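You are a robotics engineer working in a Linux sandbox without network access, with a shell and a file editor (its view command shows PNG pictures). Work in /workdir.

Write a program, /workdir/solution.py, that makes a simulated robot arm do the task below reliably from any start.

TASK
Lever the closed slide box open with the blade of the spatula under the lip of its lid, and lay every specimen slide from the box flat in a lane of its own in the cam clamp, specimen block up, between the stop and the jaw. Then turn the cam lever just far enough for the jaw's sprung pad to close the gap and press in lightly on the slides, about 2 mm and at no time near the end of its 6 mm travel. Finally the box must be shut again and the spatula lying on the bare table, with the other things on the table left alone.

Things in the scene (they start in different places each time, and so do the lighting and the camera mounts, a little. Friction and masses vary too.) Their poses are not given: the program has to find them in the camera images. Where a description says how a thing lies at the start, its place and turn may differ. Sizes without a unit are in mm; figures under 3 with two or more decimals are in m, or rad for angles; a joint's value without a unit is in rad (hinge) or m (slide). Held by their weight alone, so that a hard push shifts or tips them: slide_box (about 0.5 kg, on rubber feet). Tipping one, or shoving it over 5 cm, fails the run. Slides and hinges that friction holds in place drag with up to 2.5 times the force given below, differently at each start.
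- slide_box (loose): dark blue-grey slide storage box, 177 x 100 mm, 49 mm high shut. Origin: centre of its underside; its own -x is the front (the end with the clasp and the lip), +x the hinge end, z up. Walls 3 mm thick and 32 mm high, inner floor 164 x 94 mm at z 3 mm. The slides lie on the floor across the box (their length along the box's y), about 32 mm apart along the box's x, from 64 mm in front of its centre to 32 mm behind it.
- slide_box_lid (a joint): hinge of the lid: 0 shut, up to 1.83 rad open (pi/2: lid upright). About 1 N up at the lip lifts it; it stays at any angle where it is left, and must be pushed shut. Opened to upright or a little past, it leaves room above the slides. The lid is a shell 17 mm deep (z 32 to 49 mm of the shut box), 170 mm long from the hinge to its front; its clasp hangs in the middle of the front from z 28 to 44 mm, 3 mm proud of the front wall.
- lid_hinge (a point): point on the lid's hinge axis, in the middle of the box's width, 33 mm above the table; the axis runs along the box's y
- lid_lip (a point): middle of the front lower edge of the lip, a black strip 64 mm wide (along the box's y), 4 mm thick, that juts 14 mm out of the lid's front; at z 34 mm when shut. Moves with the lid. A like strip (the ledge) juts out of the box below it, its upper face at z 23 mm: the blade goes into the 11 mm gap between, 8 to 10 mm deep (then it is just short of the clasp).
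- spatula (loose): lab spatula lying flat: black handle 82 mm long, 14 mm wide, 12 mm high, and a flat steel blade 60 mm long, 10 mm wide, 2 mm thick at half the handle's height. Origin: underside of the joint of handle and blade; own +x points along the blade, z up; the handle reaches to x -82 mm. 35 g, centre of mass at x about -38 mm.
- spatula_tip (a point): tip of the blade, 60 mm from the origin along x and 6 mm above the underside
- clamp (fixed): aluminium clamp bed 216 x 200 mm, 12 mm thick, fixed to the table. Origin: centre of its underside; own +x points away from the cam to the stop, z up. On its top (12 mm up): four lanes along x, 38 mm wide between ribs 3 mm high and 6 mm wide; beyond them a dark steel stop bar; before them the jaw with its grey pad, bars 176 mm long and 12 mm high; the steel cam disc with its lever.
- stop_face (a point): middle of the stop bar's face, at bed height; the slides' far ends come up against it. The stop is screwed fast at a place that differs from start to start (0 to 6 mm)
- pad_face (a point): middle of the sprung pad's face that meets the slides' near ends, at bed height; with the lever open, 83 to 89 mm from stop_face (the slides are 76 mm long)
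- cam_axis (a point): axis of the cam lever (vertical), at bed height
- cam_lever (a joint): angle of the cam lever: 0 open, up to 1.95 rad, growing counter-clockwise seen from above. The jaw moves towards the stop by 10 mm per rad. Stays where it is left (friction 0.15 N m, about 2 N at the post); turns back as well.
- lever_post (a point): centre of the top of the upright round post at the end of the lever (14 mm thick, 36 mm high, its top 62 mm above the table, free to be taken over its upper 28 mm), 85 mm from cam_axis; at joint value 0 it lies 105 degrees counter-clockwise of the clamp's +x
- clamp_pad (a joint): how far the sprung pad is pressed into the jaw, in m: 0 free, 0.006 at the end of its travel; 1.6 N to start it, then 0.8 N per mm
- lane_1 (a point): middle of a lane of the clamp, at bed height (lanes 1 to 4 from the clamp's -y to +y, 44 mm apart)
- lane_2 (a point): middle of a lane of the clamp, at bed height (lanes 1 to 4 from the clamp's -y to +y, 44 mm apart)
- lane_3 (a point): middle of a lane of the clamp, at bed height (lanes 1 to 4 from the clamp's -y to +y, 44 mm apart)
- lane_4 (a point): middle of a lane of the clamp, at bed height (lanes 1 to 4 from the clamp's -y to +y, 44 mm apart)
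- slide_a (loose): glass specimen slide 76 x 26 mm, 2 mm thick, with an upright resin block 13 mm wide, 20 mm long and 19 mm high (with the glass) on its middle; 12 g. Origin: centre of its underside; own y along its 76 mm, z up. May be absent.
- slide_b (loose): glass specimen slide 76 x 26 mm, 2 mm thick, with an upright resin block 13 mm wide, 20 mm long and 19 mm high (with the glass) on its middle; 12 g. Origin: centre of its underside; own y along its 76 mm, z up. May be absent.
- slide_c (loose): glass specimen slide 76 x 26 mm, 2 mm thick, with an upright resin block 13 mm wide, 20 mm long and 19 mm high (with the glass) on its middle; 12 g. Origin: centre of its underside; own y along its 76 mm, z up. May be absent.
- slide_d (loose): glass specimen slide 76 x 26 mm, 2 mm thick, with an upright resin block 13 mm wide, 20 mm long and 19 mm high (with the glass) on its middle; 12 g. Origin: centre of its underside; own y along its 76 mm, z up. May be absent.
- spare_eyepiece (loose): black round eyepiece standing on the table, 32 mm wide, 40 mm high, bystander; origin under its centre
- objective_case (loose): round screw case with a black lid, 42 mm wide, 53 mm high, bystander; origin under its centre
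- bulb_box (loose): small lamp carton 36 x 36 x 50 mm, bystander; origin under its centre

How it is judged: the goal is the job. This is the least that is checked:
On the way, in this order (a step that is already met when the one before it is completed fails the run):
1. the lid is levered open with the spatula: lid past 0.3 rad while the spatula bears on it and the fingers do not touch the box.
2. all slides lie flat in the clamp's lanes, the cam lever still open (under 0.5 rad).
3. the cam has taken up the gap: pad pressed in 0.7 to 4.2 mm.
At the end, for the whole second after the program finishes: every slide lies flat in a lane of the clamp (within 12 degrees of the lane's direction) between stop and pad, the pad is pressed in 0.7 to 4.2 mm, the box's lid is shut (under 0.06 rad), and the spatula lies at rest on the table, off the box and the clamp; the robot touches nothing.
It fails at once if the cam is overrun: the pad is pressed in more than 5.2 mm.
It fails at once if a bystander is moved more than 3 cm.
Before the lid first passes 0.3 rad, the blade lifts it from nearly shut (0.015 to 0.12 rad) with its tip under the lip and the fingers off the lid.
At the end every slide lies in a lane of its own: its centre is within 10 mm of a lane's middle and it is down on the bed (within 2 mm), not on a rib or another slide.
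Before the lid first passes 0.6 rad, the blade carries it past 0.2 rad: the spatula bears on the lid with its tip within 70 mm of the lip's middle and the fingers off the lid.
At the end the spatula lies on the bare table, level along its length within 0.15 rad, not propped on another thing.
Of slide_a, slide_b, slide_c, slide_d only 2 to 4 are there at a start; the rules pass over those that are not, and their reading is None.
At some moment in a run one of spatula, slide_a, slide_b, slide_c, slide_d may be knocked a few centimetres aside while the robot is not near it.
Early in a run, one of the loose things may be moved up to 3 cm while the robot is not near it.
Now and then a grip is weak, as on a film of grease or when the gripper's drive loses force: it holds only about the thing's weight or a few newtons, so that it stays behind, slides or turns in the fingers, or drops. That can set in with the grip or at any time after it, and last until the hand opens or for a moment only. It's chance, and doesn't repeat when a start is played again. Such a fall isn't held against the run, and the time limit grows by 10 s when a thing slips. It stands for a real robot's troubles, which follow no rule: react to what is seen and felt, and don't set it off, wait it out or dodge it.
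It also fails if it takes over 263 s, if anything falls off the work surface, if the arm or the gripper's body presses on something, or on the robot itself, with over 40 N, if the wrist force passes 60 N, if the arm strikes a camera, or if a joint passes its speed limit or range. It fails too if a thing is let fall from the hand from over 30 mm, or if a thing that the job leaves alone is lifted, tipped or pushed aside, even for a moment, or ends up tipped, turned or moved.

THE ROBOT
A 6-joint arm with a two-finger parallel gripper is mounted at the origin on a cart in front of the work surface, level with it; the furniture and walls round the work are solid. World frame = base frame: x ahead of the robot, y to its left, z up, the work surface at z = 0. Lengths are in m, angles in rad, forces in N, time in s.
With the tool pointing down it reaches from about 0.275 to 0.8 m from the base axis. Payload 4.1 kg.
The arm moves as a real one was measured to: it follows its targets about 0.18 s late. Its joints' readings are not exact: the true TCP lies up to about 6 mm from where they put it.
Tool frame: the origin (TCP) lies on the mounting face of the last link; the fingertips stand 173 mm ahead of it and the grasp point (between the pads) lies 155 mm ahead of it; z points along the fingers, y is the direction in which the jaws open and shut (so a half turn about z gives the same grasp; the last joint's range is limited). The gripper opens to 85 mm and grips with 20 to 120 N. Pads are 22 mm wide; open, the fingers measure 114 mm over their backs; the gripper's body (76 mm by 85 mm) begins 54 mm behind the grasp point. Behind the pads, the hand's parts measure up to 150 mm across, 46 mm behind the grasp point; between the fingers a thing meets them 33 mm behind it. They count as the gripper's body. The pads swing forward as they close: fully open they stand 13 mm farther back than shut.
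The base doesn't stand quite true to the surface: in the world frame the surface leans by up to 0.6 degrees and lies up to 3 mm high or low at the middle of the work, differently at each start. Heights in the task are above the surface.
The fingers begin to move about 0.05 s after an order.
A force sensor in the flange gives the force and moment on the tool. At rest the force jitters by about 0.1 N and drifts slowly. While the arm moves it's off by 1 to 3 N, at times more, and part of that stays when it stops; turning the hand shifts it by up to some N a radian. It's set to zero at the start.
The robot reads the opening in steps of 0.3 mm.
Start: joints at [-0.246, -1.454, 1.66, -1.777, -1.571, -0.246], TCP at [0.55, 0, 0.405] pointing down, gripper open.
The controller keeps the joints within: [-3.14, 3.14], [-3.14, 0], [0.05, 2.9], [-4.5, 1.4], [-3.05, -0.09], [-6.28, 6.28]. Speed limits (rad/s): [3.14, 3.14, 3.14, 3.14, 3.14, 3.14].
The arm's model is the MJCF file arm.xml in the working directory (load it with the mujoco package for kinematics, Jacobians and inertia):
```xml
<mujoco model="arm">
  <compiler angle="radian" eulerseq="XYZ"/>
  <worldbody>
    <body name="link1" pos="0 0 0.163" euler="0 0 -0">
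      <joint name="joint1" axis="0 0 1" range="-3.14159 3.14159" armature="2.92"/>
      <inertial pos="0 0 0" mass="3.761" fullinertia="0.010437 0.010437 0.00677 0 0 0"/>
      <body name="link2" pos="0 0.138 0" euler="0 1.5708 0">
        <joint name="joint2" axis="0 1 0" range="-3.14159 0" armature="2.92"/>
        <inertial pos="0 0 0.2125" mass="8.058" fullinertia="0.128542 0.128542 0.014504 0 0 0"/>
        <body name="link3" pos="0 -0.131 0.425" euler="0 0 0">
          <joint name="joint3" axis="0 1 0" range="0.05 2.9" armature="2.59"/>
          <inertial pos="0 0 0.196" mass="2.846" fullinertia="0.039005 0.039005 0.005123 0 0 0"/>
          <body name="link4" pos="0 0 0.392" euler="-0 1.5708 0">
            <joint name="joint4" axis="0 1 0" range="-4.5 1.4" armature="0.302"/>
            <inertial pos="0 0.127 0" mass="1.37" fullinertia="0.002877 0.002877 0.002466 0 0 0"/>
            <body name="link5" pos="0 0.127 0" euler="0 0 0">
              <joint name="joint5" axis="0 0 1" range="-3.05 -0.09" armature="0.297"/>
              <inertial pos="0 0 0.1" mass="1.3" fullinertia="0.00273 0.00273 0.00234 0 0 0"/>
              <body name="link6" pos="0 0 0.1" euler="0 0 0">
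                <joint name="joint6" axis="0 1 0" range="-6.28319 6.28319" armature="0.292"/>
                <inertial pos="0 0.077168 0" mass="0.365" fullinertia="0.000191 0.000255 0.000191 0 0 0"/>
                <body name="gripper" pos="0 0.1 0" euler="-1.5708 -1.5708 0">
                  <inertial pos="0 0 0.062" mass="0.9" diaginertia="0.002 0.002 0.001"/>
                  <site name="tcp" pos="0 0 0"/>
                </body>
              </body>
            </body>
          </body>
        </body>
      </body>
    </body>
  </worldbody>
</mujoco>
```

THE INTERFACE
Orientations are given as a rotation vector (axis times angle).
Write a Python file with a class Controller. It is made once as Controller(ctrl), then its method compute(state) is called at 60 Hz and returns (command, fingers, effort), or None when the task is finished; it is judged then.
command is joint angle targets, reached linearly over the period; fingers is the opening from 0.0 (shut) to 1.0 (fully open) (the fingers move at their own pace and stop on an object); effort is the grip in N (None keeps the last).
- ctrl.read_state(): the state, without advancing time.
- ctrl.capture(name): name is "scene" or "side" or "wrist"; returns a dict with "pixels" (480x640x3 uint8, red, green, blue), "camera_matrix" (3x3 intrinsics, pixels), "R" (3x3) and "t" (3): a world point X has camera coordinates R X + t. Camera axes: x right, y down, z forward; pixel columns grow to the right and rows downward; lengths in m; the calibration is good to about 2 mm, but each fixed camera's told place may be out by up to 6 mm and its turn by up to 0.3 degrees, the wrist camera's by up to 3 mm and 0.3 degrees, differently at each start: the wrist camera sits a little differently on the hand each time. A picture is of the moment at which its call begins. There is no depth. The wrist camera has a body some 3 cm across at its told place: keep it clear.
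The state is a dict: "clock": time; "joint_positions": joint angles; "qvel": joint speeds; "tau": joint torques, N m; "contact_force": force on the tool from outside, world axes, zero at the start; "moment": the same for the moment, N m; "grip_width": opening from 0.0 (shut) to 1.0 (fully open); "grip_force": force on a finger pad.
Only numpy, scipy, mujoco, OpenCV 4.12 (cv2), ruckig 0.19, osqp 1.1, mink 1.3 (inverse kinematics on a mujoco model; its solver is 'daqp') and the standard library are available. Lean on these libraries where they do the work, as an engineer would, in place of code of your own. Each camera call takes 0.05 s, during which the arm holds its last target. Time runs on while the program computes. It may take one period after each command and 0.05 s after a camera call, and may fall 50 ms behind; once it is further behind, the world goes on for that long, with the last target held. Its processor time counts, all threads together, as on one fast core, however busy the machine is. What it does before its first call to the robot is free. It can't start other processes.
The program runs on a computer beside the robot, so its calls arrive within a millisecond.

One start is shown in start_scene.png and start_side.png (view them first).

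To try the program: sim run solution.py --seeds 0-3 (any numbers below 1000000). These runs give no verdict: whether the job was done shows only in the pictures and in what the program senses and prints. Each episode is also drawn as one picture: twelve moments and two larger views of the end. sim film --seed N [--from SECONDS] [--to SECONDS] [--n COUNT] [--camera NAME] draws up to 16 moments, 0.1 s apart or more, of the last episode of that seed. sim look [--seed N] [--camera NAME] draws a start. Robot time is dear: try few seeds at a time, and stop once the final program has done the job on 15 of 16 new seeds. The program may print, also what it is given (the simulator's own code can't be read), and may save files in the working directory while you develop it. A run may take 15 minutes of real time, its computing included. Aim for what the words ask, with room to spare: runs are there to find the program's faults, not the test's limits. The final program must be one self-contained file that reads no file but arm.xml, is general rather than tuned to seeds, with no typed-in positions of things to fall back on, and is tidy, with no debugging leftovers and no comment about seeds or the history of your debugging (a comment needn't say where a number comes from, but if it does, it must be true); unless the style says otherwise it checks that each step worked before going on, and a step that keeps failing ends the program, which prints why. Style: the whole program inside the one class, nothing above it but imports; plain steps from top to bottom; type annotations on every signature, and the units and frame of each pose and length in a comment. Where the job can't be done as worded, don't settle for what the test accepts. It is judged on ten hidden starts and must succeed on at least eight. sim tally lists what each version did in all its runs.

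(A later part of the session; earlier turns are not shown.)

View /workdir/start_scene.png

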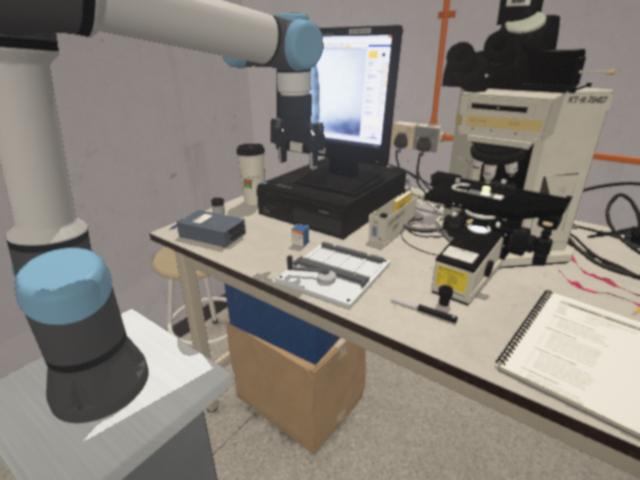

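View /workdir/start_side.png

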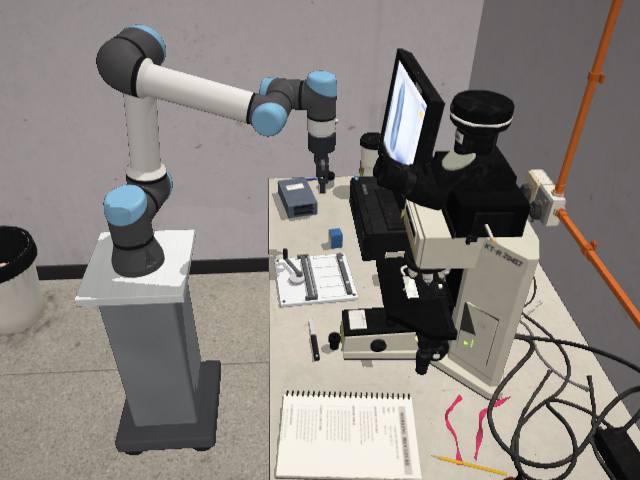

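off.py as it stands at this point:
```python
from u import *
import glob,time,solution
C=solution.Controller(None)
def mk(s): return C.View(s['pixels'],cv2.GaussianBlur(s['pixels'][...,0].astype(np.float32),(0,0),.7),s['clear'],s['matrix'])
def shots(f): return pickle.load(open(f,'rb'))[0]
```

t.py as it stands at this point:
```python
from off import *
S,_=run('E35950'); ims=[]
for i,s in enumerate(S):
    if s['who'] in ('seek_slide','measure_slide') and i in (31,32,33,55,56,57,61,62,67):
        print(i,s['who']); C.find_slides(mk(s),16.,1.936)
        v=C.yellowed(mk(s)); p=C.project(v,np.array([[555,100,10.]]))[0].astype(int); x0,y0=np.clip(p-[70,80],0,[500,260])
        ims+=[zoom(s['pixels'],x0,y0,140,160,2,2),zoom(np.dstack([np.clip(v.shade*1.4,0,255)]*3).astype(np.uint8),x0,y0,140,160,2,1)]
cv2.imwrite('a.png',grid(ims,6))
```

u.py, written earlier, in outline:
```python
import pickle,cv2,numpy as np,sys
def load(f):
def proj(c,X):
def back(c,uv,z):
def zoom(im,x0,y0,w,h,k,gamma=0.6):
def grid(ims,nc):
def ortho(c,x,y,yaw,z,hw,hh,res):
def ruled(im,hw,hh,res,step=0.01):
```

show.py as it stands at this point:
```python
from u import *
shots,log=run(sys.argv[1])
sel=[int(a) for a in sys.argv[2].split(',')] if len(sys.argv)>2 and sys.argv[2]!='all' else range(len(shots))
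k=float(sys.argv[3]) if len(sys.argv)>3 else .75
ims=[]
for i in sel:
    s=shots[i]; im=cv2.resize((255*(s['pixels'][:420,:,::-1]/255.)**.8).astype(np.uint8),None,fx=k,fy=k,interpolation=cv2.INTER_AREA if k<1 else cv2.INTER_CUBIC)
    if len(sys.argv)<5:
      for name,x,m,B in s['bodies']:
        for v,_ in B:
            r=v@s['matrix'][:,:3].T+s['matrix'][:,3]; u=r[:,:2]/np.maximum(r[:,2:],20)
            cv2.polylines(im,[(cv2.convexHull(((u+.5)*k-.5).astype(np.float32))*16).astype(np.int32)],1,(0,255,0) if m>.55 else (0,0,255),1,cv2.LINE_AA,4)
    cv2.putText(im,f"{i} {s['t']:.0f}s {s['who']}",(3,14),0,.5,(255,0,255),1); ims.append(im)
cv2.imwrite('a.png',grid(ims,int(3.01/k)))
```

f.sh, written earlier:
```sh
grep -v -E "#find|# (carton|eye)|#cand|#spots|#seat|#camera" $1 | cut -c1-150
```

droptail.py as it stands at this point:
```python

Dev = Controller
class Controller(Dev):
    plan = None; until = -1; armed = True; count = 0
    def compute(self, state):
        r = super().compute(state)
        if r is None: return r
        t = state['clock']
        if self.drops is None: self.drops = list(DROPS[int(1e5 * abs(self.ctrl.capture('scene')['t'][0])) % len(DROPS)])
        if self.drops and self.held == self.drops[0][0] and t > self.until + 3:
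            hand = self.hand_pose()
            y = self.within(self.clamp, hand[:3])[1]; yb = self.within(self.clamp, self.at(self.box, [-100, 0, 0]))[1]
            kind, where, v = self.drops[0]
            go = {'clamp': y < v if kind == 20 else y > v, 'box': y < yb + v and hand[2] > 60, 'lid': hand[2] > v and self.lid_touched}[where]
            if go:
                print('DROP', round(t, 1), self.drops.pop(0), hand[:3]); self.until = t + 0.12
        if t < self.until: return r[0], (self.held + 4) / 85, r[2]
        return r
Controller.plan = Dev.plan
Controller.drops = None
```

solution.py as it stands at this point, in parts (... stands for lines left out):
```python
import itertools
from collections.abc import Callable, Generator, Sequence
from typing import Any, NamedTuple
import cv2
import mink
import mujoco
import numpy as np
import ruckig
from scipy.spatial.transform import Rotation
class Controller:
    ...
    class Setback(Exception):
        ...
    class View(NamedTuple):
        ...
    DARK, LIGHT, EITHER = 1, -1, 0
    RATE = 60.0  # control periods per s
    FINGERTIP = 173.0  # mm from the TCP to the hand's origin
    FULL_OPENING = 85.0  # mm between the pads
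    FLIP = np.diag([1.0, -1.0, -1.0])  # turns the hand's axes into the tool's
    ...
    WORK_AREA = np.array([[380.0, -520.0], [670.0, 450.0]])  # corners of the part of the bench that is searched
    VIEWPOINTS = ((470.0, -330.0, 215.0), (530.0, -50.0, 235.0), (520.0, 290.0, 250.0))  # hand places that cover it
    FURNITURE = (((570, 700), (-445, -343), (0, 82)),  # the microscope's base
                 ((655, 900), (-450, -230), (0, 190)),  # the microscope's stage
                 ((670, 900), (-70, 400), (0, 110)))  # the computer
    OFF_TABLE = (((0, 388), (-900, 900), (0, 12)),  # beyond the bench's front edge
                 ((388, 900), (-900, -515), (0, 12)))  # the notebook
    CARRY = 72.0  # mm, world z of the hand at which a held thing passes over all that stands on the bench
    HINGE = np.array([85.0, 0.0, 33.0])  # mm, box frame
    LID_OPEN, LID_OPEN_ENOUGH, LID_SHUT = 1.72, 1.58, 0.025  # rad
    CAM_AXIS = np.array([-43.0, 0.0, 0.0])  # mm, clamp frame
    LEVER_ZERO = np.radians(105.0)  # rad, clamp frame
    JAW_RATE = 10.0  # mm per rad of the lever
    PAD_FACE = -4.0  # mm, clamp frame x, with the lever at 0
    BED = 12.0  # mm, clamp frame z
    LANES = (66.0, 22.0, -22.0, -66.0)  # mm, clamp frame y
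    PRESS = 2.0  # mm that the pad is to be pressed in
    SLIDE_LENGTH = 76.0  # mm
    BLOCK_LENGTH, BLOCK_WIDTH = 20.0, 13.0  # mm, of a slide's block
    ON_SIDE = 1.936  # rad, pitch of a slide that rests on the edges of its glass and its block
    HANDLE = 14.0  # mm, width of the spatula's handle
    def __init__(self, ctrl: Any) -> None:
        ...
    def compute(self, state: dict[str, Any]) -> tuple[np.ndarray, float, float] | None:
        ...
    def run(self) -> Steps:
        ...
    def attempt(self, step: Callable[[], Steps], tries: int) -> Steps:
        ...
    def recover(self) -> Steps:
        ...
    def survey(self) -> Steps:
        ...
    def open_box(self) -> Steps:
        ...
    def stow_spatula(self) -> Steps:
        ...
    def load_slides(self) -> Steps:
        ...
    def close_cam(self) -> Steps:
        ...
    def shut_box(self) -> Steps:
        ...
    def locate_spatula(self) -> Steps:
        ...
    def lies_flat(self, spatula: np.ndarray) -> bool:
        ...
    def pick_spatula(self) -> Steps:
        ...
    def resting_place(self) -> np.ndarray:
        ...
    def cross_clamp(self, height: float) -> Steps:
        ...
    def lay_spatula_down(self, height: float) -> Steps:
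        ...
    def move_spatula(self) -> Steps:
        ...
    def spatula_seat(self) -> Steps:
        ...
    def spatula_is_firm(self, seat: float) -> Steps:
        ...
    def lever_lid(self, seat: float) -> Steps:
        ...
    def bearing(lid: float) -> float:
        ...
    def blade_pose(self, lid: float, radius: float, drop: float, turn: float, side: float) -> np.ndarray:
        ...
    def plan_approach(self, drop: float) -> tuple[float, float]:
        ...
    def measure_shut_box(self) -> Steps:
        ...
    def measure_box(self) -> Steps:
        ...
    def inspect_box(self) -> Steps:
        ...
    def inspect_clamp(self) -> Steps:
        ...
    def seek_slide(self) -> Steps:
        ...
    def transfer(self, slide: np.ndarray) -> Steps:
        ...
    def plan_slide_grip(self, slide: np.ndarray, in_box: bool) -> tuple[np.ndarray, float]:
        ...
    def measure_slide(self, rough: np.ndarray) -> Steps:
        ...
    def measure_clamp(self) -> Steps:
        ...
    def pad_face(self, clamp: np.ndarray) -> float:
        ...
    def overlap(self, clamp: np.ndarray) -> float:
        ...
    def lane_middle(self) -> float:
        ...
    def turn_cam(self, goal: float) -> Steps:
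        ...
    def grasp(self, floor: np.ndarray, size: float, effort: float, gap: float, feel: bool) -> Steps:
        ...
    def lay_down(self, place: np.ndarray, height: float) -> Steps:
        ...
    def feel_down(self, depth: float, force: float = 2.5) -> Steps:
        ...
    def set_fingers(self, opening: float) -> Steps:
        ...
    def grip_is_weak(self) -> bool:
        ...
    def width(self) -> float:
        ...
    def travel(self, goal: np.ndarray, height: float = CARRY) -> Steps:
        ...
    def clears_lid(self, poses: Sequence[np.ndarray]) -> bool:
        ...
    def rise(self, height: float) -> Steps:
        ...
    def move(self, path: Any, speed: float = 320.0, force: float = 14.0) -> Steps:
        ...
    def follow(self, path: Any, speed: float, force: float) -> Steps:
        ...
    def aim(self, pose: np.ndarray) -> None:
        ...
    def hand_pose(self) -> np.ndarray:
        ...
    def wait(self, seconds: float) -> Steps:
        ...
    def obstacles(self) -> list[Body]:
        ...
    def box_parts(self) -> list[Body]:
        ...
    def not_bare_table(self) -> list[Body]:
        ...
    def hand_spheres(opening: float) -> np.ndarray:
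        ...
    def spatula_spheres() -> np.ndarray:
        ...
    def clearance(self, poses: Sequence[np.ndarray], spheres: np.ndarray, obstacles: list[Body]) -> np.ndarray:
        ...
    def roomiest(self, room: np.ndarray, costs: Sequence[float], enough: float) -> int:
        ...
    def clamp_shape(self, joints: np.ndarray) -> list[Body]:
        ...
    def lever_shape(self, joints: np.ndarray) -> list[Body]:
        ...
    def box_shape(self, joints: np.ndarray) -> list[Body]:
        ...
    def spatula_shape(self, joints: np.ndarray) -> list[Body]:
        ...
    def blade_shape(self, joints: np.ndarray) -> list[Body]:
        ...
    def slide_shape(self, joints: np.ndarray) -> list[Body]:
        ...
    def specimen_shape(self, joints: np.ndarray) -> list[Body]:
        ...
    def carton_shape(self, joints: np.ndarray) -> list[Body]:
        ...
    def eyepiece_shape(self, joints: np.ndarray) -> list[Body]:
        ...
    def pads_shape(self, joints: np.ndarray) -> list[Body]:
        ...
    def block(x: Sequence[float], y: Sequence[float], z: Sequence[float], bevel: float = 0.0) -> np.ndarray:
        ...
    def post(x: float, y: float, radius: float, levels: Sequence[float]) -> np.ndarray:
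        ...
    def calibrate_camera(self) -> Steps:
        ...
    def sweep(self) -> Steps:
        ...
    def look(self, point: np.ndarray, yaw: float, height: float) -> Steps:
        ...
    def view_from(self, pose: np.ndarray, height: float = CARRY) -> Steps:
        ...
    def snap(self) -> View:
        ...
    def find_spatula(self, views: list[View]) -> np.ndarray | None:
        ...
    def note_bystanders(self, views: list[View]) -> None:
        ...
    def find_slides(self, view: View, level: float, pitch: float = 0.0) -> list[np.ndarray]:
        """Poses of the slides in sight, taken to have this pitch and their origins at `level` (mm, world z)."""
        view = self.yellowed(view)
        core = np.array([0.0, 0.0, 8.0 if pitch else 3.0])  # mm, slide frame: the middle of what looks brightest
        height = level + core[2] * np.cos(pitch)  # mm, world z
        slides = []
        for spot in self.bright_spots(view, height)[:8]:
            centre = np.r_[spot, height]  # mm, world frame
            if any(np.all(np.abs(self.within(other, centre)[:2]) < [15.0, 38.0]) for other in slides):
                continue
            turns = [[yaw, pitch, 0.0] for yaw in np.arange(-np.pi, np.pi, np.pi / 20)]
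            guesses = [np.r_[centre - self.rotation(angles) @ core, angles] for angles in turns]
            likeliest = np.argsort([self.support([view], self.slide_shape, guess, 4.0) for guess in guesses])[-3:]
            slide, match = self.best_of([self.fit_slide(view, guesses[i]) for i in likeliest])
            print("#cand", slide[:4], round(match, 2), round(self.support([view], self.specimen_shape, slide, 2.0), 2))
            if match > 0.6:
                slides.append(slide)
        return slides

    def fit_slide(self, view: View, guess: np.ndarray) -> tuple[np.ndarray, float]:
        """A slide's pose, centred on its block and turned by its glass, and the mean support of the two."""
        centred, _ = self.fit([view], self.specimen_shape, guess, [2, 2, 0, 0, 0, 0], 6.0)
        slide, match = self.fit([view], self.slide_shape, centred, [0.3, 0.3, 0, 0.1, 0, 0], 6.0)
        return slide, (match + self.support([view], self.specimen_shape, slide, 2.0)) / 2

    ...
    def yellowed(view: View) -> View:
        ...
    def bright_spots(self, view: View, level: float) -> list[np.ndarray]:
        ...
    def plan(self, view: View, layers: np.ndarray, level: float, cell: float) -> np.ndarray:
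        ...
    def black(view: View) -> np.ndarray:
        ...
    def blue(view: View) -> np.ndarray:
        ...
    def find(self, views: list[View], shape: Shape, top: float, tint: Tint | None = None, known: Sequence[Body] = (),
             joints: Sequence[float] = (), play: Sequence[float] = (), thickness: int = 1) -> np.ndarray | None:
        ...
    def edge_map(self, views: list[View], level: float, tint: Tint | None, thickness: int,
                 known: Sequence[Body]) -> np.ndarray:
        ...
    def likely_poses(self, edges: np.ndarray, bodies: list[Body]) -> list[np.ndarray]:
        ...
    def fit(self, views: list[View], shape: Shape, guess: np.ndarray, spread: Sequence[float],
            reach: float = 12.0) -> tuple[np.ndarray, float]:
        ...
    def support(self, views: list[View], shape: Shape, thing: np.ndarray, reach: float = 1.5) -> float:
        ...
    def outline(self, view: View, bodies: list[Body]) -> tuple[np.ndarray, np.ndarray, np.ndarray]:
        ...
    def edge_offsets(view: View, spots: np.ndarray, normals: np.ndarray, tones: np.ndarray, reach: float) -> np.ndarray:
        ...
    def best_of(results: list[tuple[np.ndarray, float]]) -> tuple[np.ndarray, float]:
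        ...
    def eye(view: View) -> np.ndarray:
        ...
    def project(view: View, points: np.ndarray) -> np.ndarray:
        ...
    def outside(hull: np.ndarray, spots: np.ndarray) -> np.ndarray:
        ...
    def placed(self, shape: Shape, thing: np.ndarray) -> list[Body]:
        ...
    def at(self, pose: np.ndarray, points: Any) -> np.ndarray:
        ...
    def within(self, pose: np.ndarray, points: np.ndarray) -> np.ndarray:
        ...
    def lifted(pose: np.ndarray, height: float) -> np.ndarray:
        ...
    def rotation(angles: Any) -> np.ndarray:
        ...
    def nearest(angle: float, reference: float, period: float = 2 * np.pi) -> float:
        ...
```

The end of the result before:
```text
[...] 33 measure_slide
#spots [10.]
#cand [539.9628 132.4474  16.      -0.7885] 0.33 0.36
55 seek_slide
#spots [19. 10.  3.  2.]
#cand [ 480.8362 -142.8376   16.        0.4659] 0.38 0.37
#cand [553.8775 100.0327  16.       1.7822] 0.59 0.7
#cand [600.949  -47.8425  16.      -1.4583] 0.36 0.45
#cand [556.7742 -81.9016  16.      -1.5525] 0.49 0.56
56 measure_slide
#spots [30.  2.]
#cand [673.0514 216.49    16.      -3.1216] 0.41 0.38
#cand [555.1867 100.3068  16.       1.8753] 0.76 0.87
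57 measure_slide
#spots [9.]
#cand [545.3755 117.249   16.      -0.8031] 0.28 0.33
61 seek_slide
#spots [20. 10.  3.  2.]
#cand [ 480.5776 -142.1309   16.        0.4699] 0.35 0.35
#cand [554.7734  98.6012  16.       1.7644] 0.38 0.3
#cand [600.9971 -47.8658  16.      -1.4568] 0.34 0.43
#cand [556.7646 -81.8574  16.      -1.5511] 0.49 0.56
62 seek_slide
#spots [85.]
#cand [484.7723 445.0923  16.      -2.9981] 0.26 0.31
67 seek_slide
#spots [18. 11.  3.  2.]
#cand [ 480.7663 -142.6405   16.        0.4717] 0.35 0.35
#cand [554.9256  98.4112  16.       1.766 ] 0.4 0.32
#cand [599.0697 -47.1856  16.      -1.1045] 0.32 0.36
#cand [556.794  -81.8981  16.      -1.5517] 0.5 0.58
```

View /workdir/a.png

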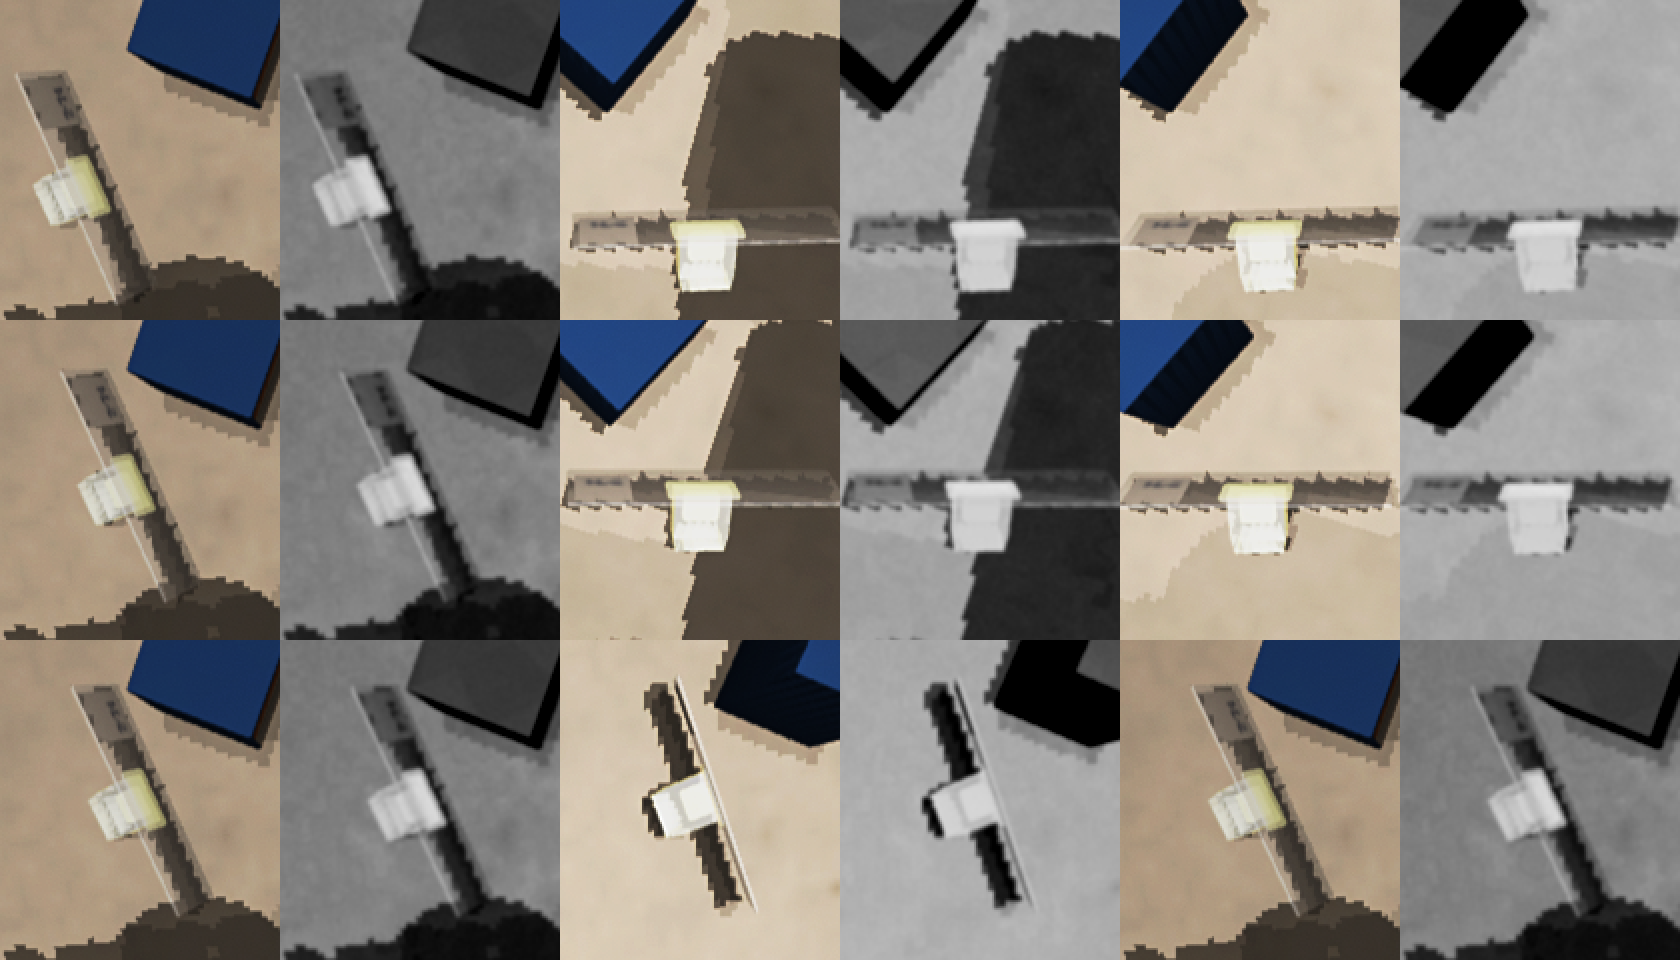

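```bash
cd /workdir && cat > t.py <<'E'
from off import *
import io,contextlib
S,_=run('E35950'); S2,_=run('D35950')
V=[mk(S[i]) for i in (31,32,33,55,56,57,61,67)]+[mk(S2[i]) for i in (29,30)]
src=open('solution.py').read()
for name,reps in [('base',[]),('core6',[("8.0 if pitch","6.0 if pitch")]),('n6',[("])[-3:]","])[-6:]")]),
   ('yawfree',[("guess, [2, 2, 0, 0, 0, 0], 6.0)","guess, [2, 2, 0, 0.1, 0, 0], 6.0)")]),
   ('twice',[("self.fit_slide(view, guesses[i])","self.fit_slide(view,self.fit_slide(view, guesses[i])[0])")]),
   ('r8',[("guess, [2, 2, 0, 0, 0, 0], 6.0)","guess, [2, 2, 0, 0, 0, 0], 8.0)"),("0.1, 0, 0], 6.0)\n        return slide, (","0.1, 0, 0], 8.0)\n        return slide, (")]),
   ('core6+n6',[("8.0 if pitch","6.0 if pitch"),("])[-3:]","])[-6:]")])]:
    s=src
    for a,b in reps: assert a in s; s=s.replace(a,b)
    g={}; exec(s,g); K=g['Controller'](None); out=[]
    for v in V:
        with contextlib.redirect_stdout(io.StringIO()): r=[x for x in K.find_slides(v,16.,1.936)]
        out.append([round(K.fit_slide(K.yellowed(v),x)[1],2) for x in r])
    print(name,out)
E
python t.py
```

```text
base [[0.73], [0.75], [], [], [0.76], [], [], [], [0.75], [0.73]]
core6 [[], [0.75], [], [], [], [], [], [], [0.74], []]
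n6 [[0.76], [0.75], [], [0.74], [0.76], [], [], [], [0.75], [0.73]]
yawfree [[0.76], [0.75], [], [0.74], [0.76], [], [], [], [0.74], [0.73]]
twice [[0.76], [0.75], [], [0.73], [0.76], [], [0.74], [0.73], [0.74], [0.73]]
r8 [[0.75], [0.75], [], [0.73], [0.76], [], [0.74], [0.74], [0.75], [0.73]]
core6+n6 [[], [0.75], [], [], [], [], [], [], [0.74], []]
```

```bash
cd /workdir && python - <<'E'
s=open('solution.py').read()
for a,b in [("guess, [2, 2, 0, 0, 0, 0], 6.0)","guess, [2, 2, 0, 0, 0, 0], 8.0)"),("0.1, 0, 0], 6.0)\n        return slide, (","0.1, 0, 0], 8.0)\n        return slide, ("),("8.0 if pitch","10.0 if pitch")]:
    assert a in s; s=s.replace(a,b)
open('solution.py','w').write(s)
t=open('t.py').read()
i=t.index("[('base'"); j=t.index(":\n    s=src")
open('t.py','w').write(t[:i]+"[('base',[]),('c8',[('10.0 if pitch','8.0 if pitch')]),('c11.5',[('10.0 if pitch','11.5 if pitch')])]"+t[j:])
E
python t.py; for k in 34918 36256 36082 36904; do cp runs/$k.run runs/C$k.run; done; python ev2.py "[(1,2,.4,.85)]"; sed -i 's/\(slide_shape, centred, \[0.3, 0.3, 0, 0.1, 0, 0\]\), 8.0/\1, 6.0/' solution.py; python t.py; python ev2.py "[(1,2,.4,.85)]"
```

```text
base [[0.76], [0.75], [0.71], [0.75], [0.76], [0.68], [0.76], [0.75], [0.75], [0.73]]
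c8 [[0.75], [0.75], [], [0.73], [0.76], [], [0.74], [0.74], [0.75], [0.73]]
c11.5 [[0.76], [0.75], [0.71], [0.74], [], [0.68], [0.76], [0.75], [0.75], [0.73]]
119
(1, 2, 0.4, 0.85) [157  21   9   3   0   1   0   2 211] 214 [(0.53, 'A35971', 26), (0.54, 'B35971', 17), (0.63, 'B35971', 22)]
base [[0.77], [0.76], [0.71], [0.74], [0.76], [0.69], [0.76], [0.76], [0.75], [0.73]]
c8 [[0.73], [0.75], [], [0.72], [0.76], [], [0.72], [0.71], [0.75], [0.73]]
c11.5 [[0.76], [0.75], [0.71], [0.74], [], [0.68], [0.76], [0.75], [0.75], [0.73]]
119
(1, 2, 0.4, 0.85) [156  25   8   1   0   1   0   2 211] 214 [(0.6, 'B35971', 22), (0.51, 'B36328', 21)]
```

```bash
cd /workdir && (cat solution.py devtail.py droptail.py; echo "DROPS=[[(20,'box',-25),(20,'box',-10)],[(14,'clamp',0),(14,'lid',100)],[(14,'clamp',85),(20,'clamp',90),(20,'box',10)]]") | sed "s/% len(DROPS)\]/% 1 + {35950:0,36186:1}.get(int(1e5 * abs(self.ctrl.capture('scene')['t'][0])),2)]/" > dev.py; time sim run dev.py --seeds 7,8,9 > o.txt 2>&1; sh f.sh o.txt | grep -v -E "#clamp|#ways"
```

```text
seed 7: ran (149.92 s, 14.12 s of it while the program computed)
  peaks (forces smoothed over 0.04 s; joint_speed as a share of its limit): {'wrist_N': 12.22, 'joint_speed': 0.59}
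  printed:
    key 35950
    #spatula [ 515.264 -399.719   -3.115    1.479   -0.002    0.       0.   ] 0.9317380499089084
    #pick -38.0 -0.19999999999999998 7.826687348224709
    #touch 2.0443475904054114
    #shut box [547.961 258.907   4.497   1.475  -0.01   -0.001   0.   ] 0.9626573791642743
    #approach (np.float64(-0.17453292519943295), 0.0) 18.29465954809558
    #laid 7.434193856904013
    #box [548.83  268.246   4.521   1.474  -0.01   -0.      1.672] 0.8288963830848355
    #in box [[-69.1, 8.3, 3.7], [33.9, 2.8, 2.7]]
    #slide [533.87  200.231   7.521   1.462   0.      0.   ] (0.0, np.float64(-5.551115123125783e-17)) 12.126348223014865
    DROP 53.2 (20, 'box', -25) [539.232 138.491  77.011]
    53 s, load_slides: it slipped out of the fingers
    #in box [[34.0, 3.1, 2.7]]
    #slide [549.063 302.385   7.521   1.477   0.      0.   ] (0.0, np.float64(-5.551115123125783e-17)) 5.7118344795961775
    DROP 65.3 (20, 'box', -10) [552.61  157.673  77.078]
    66 s, load_slides: it slipped out of the fingers
    #in box []
    #in box []
    #stray [538.919  86.794   2.364   1.866   0.      0.   ] 0.7761079627329158
    #slide [538.919  86.794   2.364   1.866   0.      0.   ] (0.0, np.float64(-0.375)) 7.453337154674216
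    #touch 0.6491550921230811
    #laid -2.5
    #on clamp -0.3 -0.2 0.005
    #in box [[-149.5, -20.2, 4.5]]
    #in box [[-150.3, -20.4, 4.5]]
    #stray [554.724 114.231   1.978   1.578   0.      0.   ] 0.8304721092077059
    #slide [554.724 114.231   1.978   1.578   0.      0.   ] (0.0, np.float64(-0.15000000000000002)) 5.323656813944865
    #touch 0.6501440769600855
    #laid -1.327859276779023
    #on clamp -0.3 -0.2 0.005
    #on clamp 0.2 0.2 0.006
    #in box []
    #in box []
    #on clamp -0.2 -0.2 0.004
    #on clamp 0.2 0.2 0.004
    #on clamp 0.0 -0.5 0.001
    #on clamp -0.0 0.2 0.001
    #box [548.58  268.159   4.686   1.472  -0.011  -0.     -0.005] 0.9706503045410786
    #spatula [ 484.897 -380.089   -3.432    1.484    0.001    0.       0.   ] 0.937270172071496
    #on clamp 0.0 -0.5 0.002
    #on clamp -0.1 0.1 0.002
    Done: 2 slides clamped, pad pressed in 1.8 mm, lid at 0.000 rad, spatula on the table
seed 8: ran (234.01 s, 13.38 s of it while the program computed)
  peaks (forces smoothed over 0.04 s; joint_speed as a share of its limit): {'wrist_N': 9.89, 'joint_speed': 0.6}
  printed:
    key 36186
    #spatula [ 449.621 -390.614   -0.977    1.445    0.01     0.       0.   ] 0.9383272433496104
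    #pick -38.0 0.0 21.60192672893193
    #touch 2.098195010152641
    DROP 20.8 (14, 'clamp', 0) [ 515.722 -188.41    72.01 ]
    21 s, open_box: it slipped out of the fingers
    #spatula [587.815 -83.728  13.837   1.305   0.006   0.      0.   ] 0.9483227627957129
    #pick -38.0 -0.1 7.840231273037556
    #touch 0.625132875941949
    #laid 2.6216716109174296
    #spatula [ 450.217 -390.448   -1.09     1.441    0.008    0.       0.   ] 0.936176743703984
    #pick -38.0 0.0 21.531322450523092
    #touch 2.267244977568812
    #shut box [506.097 235.23    0.564   1.662  -0.002   0.001   0.   ] 0.966419412846623
    #approach (np.float64(0.0), 0.0) 20.9729980869285
    DROP 65.3 (14, 'lid', 100) [522.051  61.113 100.452]
    66 s, open_box: it slipped out of the fingers
    #box [505.759 235.338   0.54    1.663  -0.002   0.001   0.453] 0.9735310442141359
    #spatula [520.918  99.747   9.562   1.65   -0.088   0.      0.   ] 0.935962128327481
    #pick -38.0 0.0 13.047892444802528
    89 s, open_box: it slipped out of the fingers
    #spatula [522.064  99.647   9.812   1.638  -0.09    0.      0.   ] 0.9339825791983998
    #pick -38.0 0.0 13.742369795155156
    #laid 1.45871700399379
    #spatula [ 450.305 -390.106   -1.097    1.441    0.005    0.       0.   ] 0.9252400190931467
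    #pick -38.0 0.0 21.389231954155626
    #touch 2.4150371715336556
    #approach (np.float64(0.0), 0.0) 46.39738580797814
    #laid 2.737894251918327
    #box [505.474 236.755   0.69    1.661  -0.001   0.002   1.712] 0.8877462936273071
    #in box [[-35.6, -0.7, 3.1], [-63.8, -1.8, 3.1], [-2.6, -4.0, 3.0], [67.8, -1.5, 2.9]]
    #slide [512.98  173.34    3.69    1.624   0.      0.   ] (0.0, np.float64(-5.551115123125783e-17)) 12.772004704257085
    #laid -0.5600380955436783
    #on clamp -0.4 0.1 0.016
    #in box [[-2.5, -4.0, 3.0], [-35.1, -0.6, 3.1], [67.9, -1.4, 2.9]]
    #slide [509.27  201.806   3.69    1.681   0.      0.   ] (0.0, np.float64(-5.551115123125783e-17)) 12.772004704257085
    #laid -0.5575290375727207
    #on clamp -0.3 0.1 0.015
    #on clamp -0.5 0.8 0.001
    #in box [[-2.5, -4.0, 3.0], [67.9, -1.4, 2.9]]
    #slide [509.702 234.589   3.69    1.648   0.      0.   ] (0.0, np.float64(-5.551115123125783e-17)) 12.772004704257085
    #laid -0.5497064851277997
    #on clamp -0.3 0.1 0.018
    #on clamp -0.4 1.0 0.006
    #on clamp -0.3 1.4 0.01
    #in box [[67.9, -1.4, 2.9]]
    #slide [500.794 304.485   3.69    1.647   0.      0.   ] (0.0, np.float64(0.37499999999999994)) 11.155258247268826
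    #laid -0.6161993231620109
    #on clamp -0.3 0.1 0.018
    #on clamp -0.5 0.9 0.004
    #on clamp -0.3 1.4 0.007
    #on clamp -0.1 1.4 0.018
    #in box []
    #in box []
    #on clamp -0.3 0.1 0.018
    #on clamp -0.4 0.8 0.003
    #on clamp -0.3 1.4 0.009
    #on clamp -0.0 1.5 0.019
    #on clamp -0.1 -0.2 0.003
    #on clamp -0.2 0.9 0.003
    #on clamp -0.2 1.5 0.009
    #on clamp -0.2 1.0 0.0
    #box [505.63  235.466   0.806   1.662  -0.002   0.002  -0.003] 0.9715770856568419
    #spatula [ 450.356 -390.78    -0.798    1.44     0.012    0.       0.   ] 0.9348825550534733
    #on clamp -0.1 0.0 0.003
    #on clamp -0.2 0.9 0.006
    #on clamp -0.2 1.5 0.01
    #on clamp -0.2 0.9 0.004
    Done: 4 slides clamped, pad pressed in 1.9 mm, lid at 0.000 rad, spatula on the table
seed 9: ran (188.23 s, 13.25 s of it while the program computed)
  peaks (forces smoothed over 0.04 s; joint_speed as a share of its limit): {'wrist_N': 9.78, 'joint_speed': 0.64}
  printed:
    key 34803
    #spatula [ 480.487 -392.06     0.671    1.556    0.008    0.       0.   ] 0.9470529689395059
    #pick -38.0 0.0 20.98947321534183
    #touch 1.2017771473921848
    DROP 22.7 (14, 'clamp', 85) [520.752  13.112  71.979]
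    23 s, open_box: it slipped out of the fingers
    #spatula [499.662  68.71   13.125   1.726   0.1     0.      0.   ] 0.8894605085454886
    #pick -38.0 0.04999999999999999 7.7396376960645235
    #laid 11.869227948797167
    #spatula [ 471.18  -341.83     0.72     1.537    0.012    0.       0.   ] 0.9364480964238225
    #pick -38.0 0.0 30.903573562158726
    #touch 0.91843592695132
    #shut box [485.346 219.092   0.361   1.731  -0.001   0.001   0.   ] 0.9589437933002984
    #approach (np.float64(0.2617993877991494), 0.0) 13.596807057967755
    #laid 1.9669934820839652
    #box [485.454 219.904   0.453   1.731  -0.      0.002   1.71 ] 0.8937768103752987
    #in box [[1.2, 3.9, 3.0], [31.4, 2.7, 3.0], [-24.6, -1.1, 3.0], [-51.4, 8.4, 3.0]]
    #slide [485.376 167.866   3.453   1.788   0.      0.   ] (0.0, np.float64(-5.551115123125783e-17)) 12.875537915478759
    DROP 91.8 (20, 'clamp', 90) [541.426  16.423  77.006]
    92 s, load_slides: it slipped out of the fingers
    #on clamp -0.9 -1.2 0.034
    #in box [[1.4, 3.9, 3.0], [31.5, 2.7, 3.0], [-24.5, -1.0, 3.0]]
    #slide [490.391 195.882   3.453   1.783   0.      0.   ] (0.0, np.float64(-5.551115123125783e-17)) 12.875537915478766
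    DROP 102.3 (20, 'box', 10) [506.683 131.156  77.014]
    103 s, load_slides: it slipped out of the fingers
    #on clamp -26.1 71.5 0.183
    #on clamp -0.9 -1.1 0.034
    #stray [522.933  71.968  -1.008   1.769   0.      0.   ] 0.8200702600939062
    #slide [522.933  71.968  -1.008   1.769   0.      0.   ] (0.0, np.float64(-5.551115123125783e-17)) 21.403491285531345
    #touch 0.680621156882214
    #laid -1.147700865895441
    #on clamp -0.9 -1.2 0.035
    #on clamp -0.2 -0.3 0.008
    #in box [[1.5, 3.9, 3.0], [31.5, 2.7, 3.0]]
    #slide [481.385 220.757   3.453   1.794   0.      0.   ] (0.0, np.float64(-5.551115123125783e-17)) 12.875537915478759
    #laid -0.2569197342886298
    #on clamp -0.2 -0.2 0.005
    #on clamp -0.9 -1.2 0.033
    #on clamp 0.1 0.4 0.003
    #in box [[31.5, 2.7, 3.0]]
    #slide [477.764 250.532   3.453   1.772   0.      0.   ] (0.0, np.float64(-5.551115123125783e-17)) 8.61778124223369
    #laid -2.5
    #on clamp -0.2 -0.2 0.004
    #on clamp -0.9 -1.2 0.032
    #on clamp 0.1 0.5 0.001
    #on clamp 0.2 1.1 0.009
    #in box []
    #in box [[-238.3, -27.7, 3.1]]
    #on clamp -1.0 -1.2 0.028
    #on clamp -0.2 -0.3 0.011
    #on clamp 0.1 0.5 0.0
    #on clamp 0.1 1.2 0.012
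    #on clamp -0.1 -0.4 0.01
    #on clamp -0.1 0.4 0.002
    #on clamp -0.1 -2.5 0.01
    #on clamp -0.1 1.2 0.013
    #box [485.494 219.68    0.647   1.732  -0.001   0.002  -0.003] 0.9675590526549821
    #spatula [ 470.66  -342.14     0.559    1.554    0.012    0.       0.   ] 0.9416062111340734
    #on clamp -0.1 -0.4 0.006
    #on clamp -0.1 0.4 0.0
    #on clamp -0.1 -2.5 0.009
    #on clamp -0.1 1.1 0.011
    Done: 4 slides clamped, pad pressed in 1.9 mm, lid at 0.000 rad, spatula on the table
seed 7 drawn, picture: /workdir/pics/film_49_7.png
seed 8 drawn, picture: /workdir/pics/film_49_8.png
seed 9 drawn, picture: /workdir/pics/film_49_9.png
3 run

real	5m57.545s
user	0m0.032s
sys	0m0.009s
```

```bash
cd /workdir && grep -E "^seed|#seat|given" o.txt | tr '\n' ' '; python - <<'E'
from u import *
S,L=run('35950'); m=(L[:,0]>18)&(L[:,0]<44)
for r in L[m][::20]: print(r[[0,1,2,3,4,7,8,9,10,11]].round(1).tolist())
E
python show.py 35950 7,9,10,11,12,13 .75 x
```

View /workdir/a.png

```text
seed 7: ran (149.92 s, 14.12 s of it while the program computed)     #seat 1.8 78     #seat 1.2 78     #seat 1.7 78     #seat 1.4 78     #seat 1.3 78     #seat 0.4 78 seed 8: ran (234.01 s, 13.38 s of it while the program computed)     #seat 0.4 82     #seat 0.4 82     #seat -0.0 82     #seat 0.3 82     #seat 0.6 82     #seat -0.3 82     #seat 0.3 82     #seat -0.1 82     #seat -0.4 82 seed 9: ran (188.23 s, 13.25 s of it while the program computed)     #seat -0.2 82     #seat -0.1 82     #seat -0.5 82     #seat -0.0 81     #seat -0.4 81     #seat -0.5 81     #seat -0.9 82 seed 7 drawn, picture: /workdir/pics/film_49_7.png seed 8 drawn, picture: /workdir/pics/film_49_8.png seed 9 drawn, picture: /workdir/pics/film_49_9.png [18.0, 511.8, -437.6, 2.4, 1.5, -4.3, 1.5, 0.3, 24.1, 0.0]
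[18.4, 511.8, -437.6, 4.3, 1.5, -4.2, 1.3, -0.1, 24.1, 0.0]
[18.7, 511.8, -437.6, 4.3, 1.5, -4.1, 0.9, -0.1, 13.8, 19.6]
[19.0, 511.8, -437.6, 4.3, 1.5, -4.0, 1.1, 1.5, 10.9, 76.8]
[19.4, 511.8, -437.6, 38.8, 1.5, -3.9, 1.8, -1.9, 10.1, 78.2]
[19.7, 511.8, -437.6, 72.0, 1.5, -3.8, 1.4, -0.4, 10.1, 78.2]
[20.1, 511.8, -437.2, 72.0, 1.5, -3.8, 1.1, -1.0, 10.1, 78.2]
[20.4, 513.7, -381.2, 72.0, 1.5, -4.1, 0.7, -1.2, 10.1, 78.2]
[20.7, 517.3, -275.7, 72.0, 1.5, -4.5, 0.7, -1.2, 10.1, 78.2]
[21.1, 520.8, -170.0, 72.0, 1.5, -2.7, 0.2, -1.2, 10.1, 78.2]
[21.4, 523.9, -78.3, 72.0, 1.5, -3.3, 2.1, -0.7, 10.1, 78.2]
[21.7, 524.3, -65.6, 72.0, 1.5, -3.5, 1.1, -0.9, 10.1, 78.2]
[22.1, 520.8, -39.1, 78.9, 1.3, -3.6, -0.4, -0.7, 10.1, 78.2]
[22.4, 510.9, 35.4, 98.4, 0.9, -1.8, 0.8, -0.2, 10.1, 78.3]
[22.7, 500.9, 111.3, 118.2, 0.5, -1.1, 0.5, -0.6, 10.1, 78.3]
[23.1, 490.8, 187.1, 138.0, 0.2, -1.2, 0.6, -0.9, 10.1, 78.3]
[23.4, 484.5, 235.2, 150.6, -0.1, -0.7, 0.5, -0.7, 10.1, 78.3]
[23.7, 484.3, 236.3, 150.9, -0.1, 0.1, -0.4, 0.0, 10.1, 78.3]
[24.8, 485.9, 226.1, 146.7, -0.0, -0.6, 0.3, -0.0, 10.1, 78.3]
[25.2, 494.1, 171.8, 124.4, 0.4, -1.8, 0.8, -0.5, 10.1, 78.2]
[25.5, 503.0, 112.3, 99.9, 0.9, -0.8, 1.0, -0.4, 10.1, 78.3]
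[25.8, 510.6, 62.4, 79.3, 1.3, -3.1, 1.5, -1.1, 10.1, 78.3]
[26.2, 511.4, 56.8, 77.0, 1.3, -3.3, 1.2, -0.5, 10.1, 78.3]
[26.5, 511.4, 56.8, 49.2, 1.3, -2.6, 0.8, 0.3, 10.1, 78.3]
[26.8, 511.4, 56.8, 43.9, 1.3, -3.4, 1.3, -0.5, 10.1, 78.3]
[27.2, 511.4, 56.8, 36.7, 1.3, -2.6, 0.7, -0.3, 10.1, 78.3]
[27.6, 511.4, 56.8, 29.9, 1.3, -3.0, 1.2, -0.5, 10.1, 78.3]
[27.9, 512.0, 63.3, 29.9, 1.3, -3.2, 0.7, -0.1, 10.1, 78.3]
[28.2, 512.8, 71.6, 30.0, 1.3, -3.6, -1.4, -0.3, 10.1, 78.3]
[28.6, 513.0, 73.7, 30.8, 1.3, -3.8, -1.5, -0.3, 10.1, 78.3]
[28.9, 513.0, 73.8, 45.4, 1.3, -3.4, 1.6, -0.5, 10.1, 78.3]
[29.2, 513.1, 75.0, 60.4, 1.3, -3.4, 1.2, -1.5, 10.1, 78.2]
[29.6, 513.4, 77.2, 75.2, 1.3, -2.8, 1.0, -1.7, 10.1, 78.2]
[29.9, 513.4, 77.8, 78.1, 1.3, -2.9, 1.1, -1.7, 10.1, 78.2]
[30.3, 513.7, 81.5, 93.1, 1.3, -3.1, 0.3, -1.9, 10.1, 78.2]
[30.6, 514.9, 93.8, 124.1, 1.3, -3.1, 0.6, -1.6, 10.1, 78.2]
[30.9, 516.0, 105.3, 142.9, 1.3, -3.1, 0.5, -1.2, 10.1, 78.3]
[31.3, 516.0, 105.6, 143.2, 1.3, -2.7, 0.6, -1.2, 10.1, 78.3]
[31.6, 517.8, 124.2, 164.5, 1.3, -3.1, 0.1, -1.1, 10.1, 78.3]
[32.0, 520.3, 150.1, 185.4, 1.3, -3.5, 0.4, -1.8, 10.1, 78.3]
[32.3, 522.5, 173.5, 198.5, 1.3, -3.3, 0.9, -1.5, 10.1, 78.2]
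[32.7, 522.5, 173.6, 198.5, 1.3, -3.3, 0.6, -0.5, 10.1, 78.2]
[33.0, 524.7, 195.8, 207.0, 1.3, -3.8, 0.8, -0.7, 10.1, 78.2]
[33.4, 527.8, 228.2, 213.8, 1.3, -2.8, -0.5, -0.3, 10.1, 78.4]
[33.7, 531.0, 261.3, 214.3, 1.3, -3.6, 0.1, 1.7, 10.1, 78.5]
[34.0, 532.0, 272.5, 213.2, 1.3, -2.8, 0.4, 1.8, 10.1, 78.5]
[34.4, 531.4, 265.8, 213.1, 1.3, -2.7, 2.2, 2.2, 10.1, 78.5]
[34.8, 530.1, 252.5, 212.9, 1.3, -3.2, 1.3, -0.2, 10.1, 78.3]
[35.1, 529.7, 229.8, 202.9, 1.3, -3.1, 2.6, 0.2, 10.1, 78.4]
[35.4, 528.0, 137.7, 162.1, 1.4, -2.5, 0.9, 0.1, 10.1, 78.4]
[35.8, 526.3, 40.6, 119.0, 1.4, -4.1, 2.0, -1.6, 10.1, 78.4]
[36.1, 524.6, -48.4, 79.6, 1.5, -3.8, 1.4, -1.1, 10.1, 78.3]
[36.4, 524.3, -65.6, 72.0, 1.5, -3.6, 1.1, -0.6, 10.1, 78.3]
[36.8, 520.9, -94.2, 72.0, 1.5, -3.9, 2.1, -0.5, 10.1, 78.4]
[37.1, 508.6, -196.1, 72.0, 1.5, -3.2, 1.1, 0.1, 10.1, 78.4]
[37.4, 495.8, -302.0, 72.0, 1.5, -3.4, 2.0, -0.5, 10.1, 78.4]
[37.8, 484.0, -398.9, 72.0, 1.5, -2.4, 2.3, 0.7, 10.1, 78.4]
[38.1, 481.8, -417.6, 72.0, 1.5, -4.3, 1.2, -0.1, 10.1, 78.3]
[38.4, 481.8, -417.6, 46.9, 1.5, -4.0, 1.2, 0.4, 10.1, 78.4]
[38.8, 481.8, -417.6, 26.8, 1.5, -2.9, 0.9, -0.4, 10.1, 78.3]
[39.1, 481.8, -417.6, 22.8, 1.5, -3.5, 1.0, -0.4, 10.1, 78.3]
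[39.4, 481.8, -417.6, 17.1, 1.5, -3.6, 1.1, 0.2, 10.1, 78.3]
[39.8, 481.8, -417.6, 11.4, 1.5, -3.9, 0.8, 0.2, 10.1, 78.3]
[40.1, 481.8, -417.6, 5.8, 1.5, -3.8, 0.8, 1.6, 10.1, 78.6]
[40.4, 481.8, -417.7, 9.6, 1.5, -3.4, 0.7, -0.1, 24.1, 0.0]
[40.8, 481.8, -417.7, 56.6, 1.5, -4.1, 0.6, -0.7, 24.1, 0.0]
[41.1, 481.8, -417.7, 72.0, 1.5, -3.7, 0.9, 0.1, 24.1, 0.0]
[41.4, 481.8, -417.7, 100.8, 1.5, -3.4, 0.9, -1.1, 24.1, 0.0]
[41.8, 481.8, -417.7, 157.4, 1.5, -3.7, 1.3, -0.3, 24.1, 0.0]
[42.1, 481.8, -417.7, 213.9, 1.5, -3.7, 0.9, 0.2, 24.1, 0.0]
[42.4, 481.8, -417.7, 230.0, 1.5, -4.0, 1.0, 0.2, 24.1, 0.0]
[42.8, 482.1, -387.1, 231.0, 1.4, -3.0, 0.3, 0.0, 61.7, 0.0]
[43.1, 483.2, -290.9, 234.0, 1.2, -3.2, 0.5, 0.6, 85.0, 0.0]
[43.4, 484.3, -192.0, 237.0, 1.0, -2.2, 0.4, -0.8, 85.0, 0.0]
[43.8, 485.4, -93.1, 240.1, 0.8, -1.7, 1.7, 1.1, 85.0, 0.0]
```

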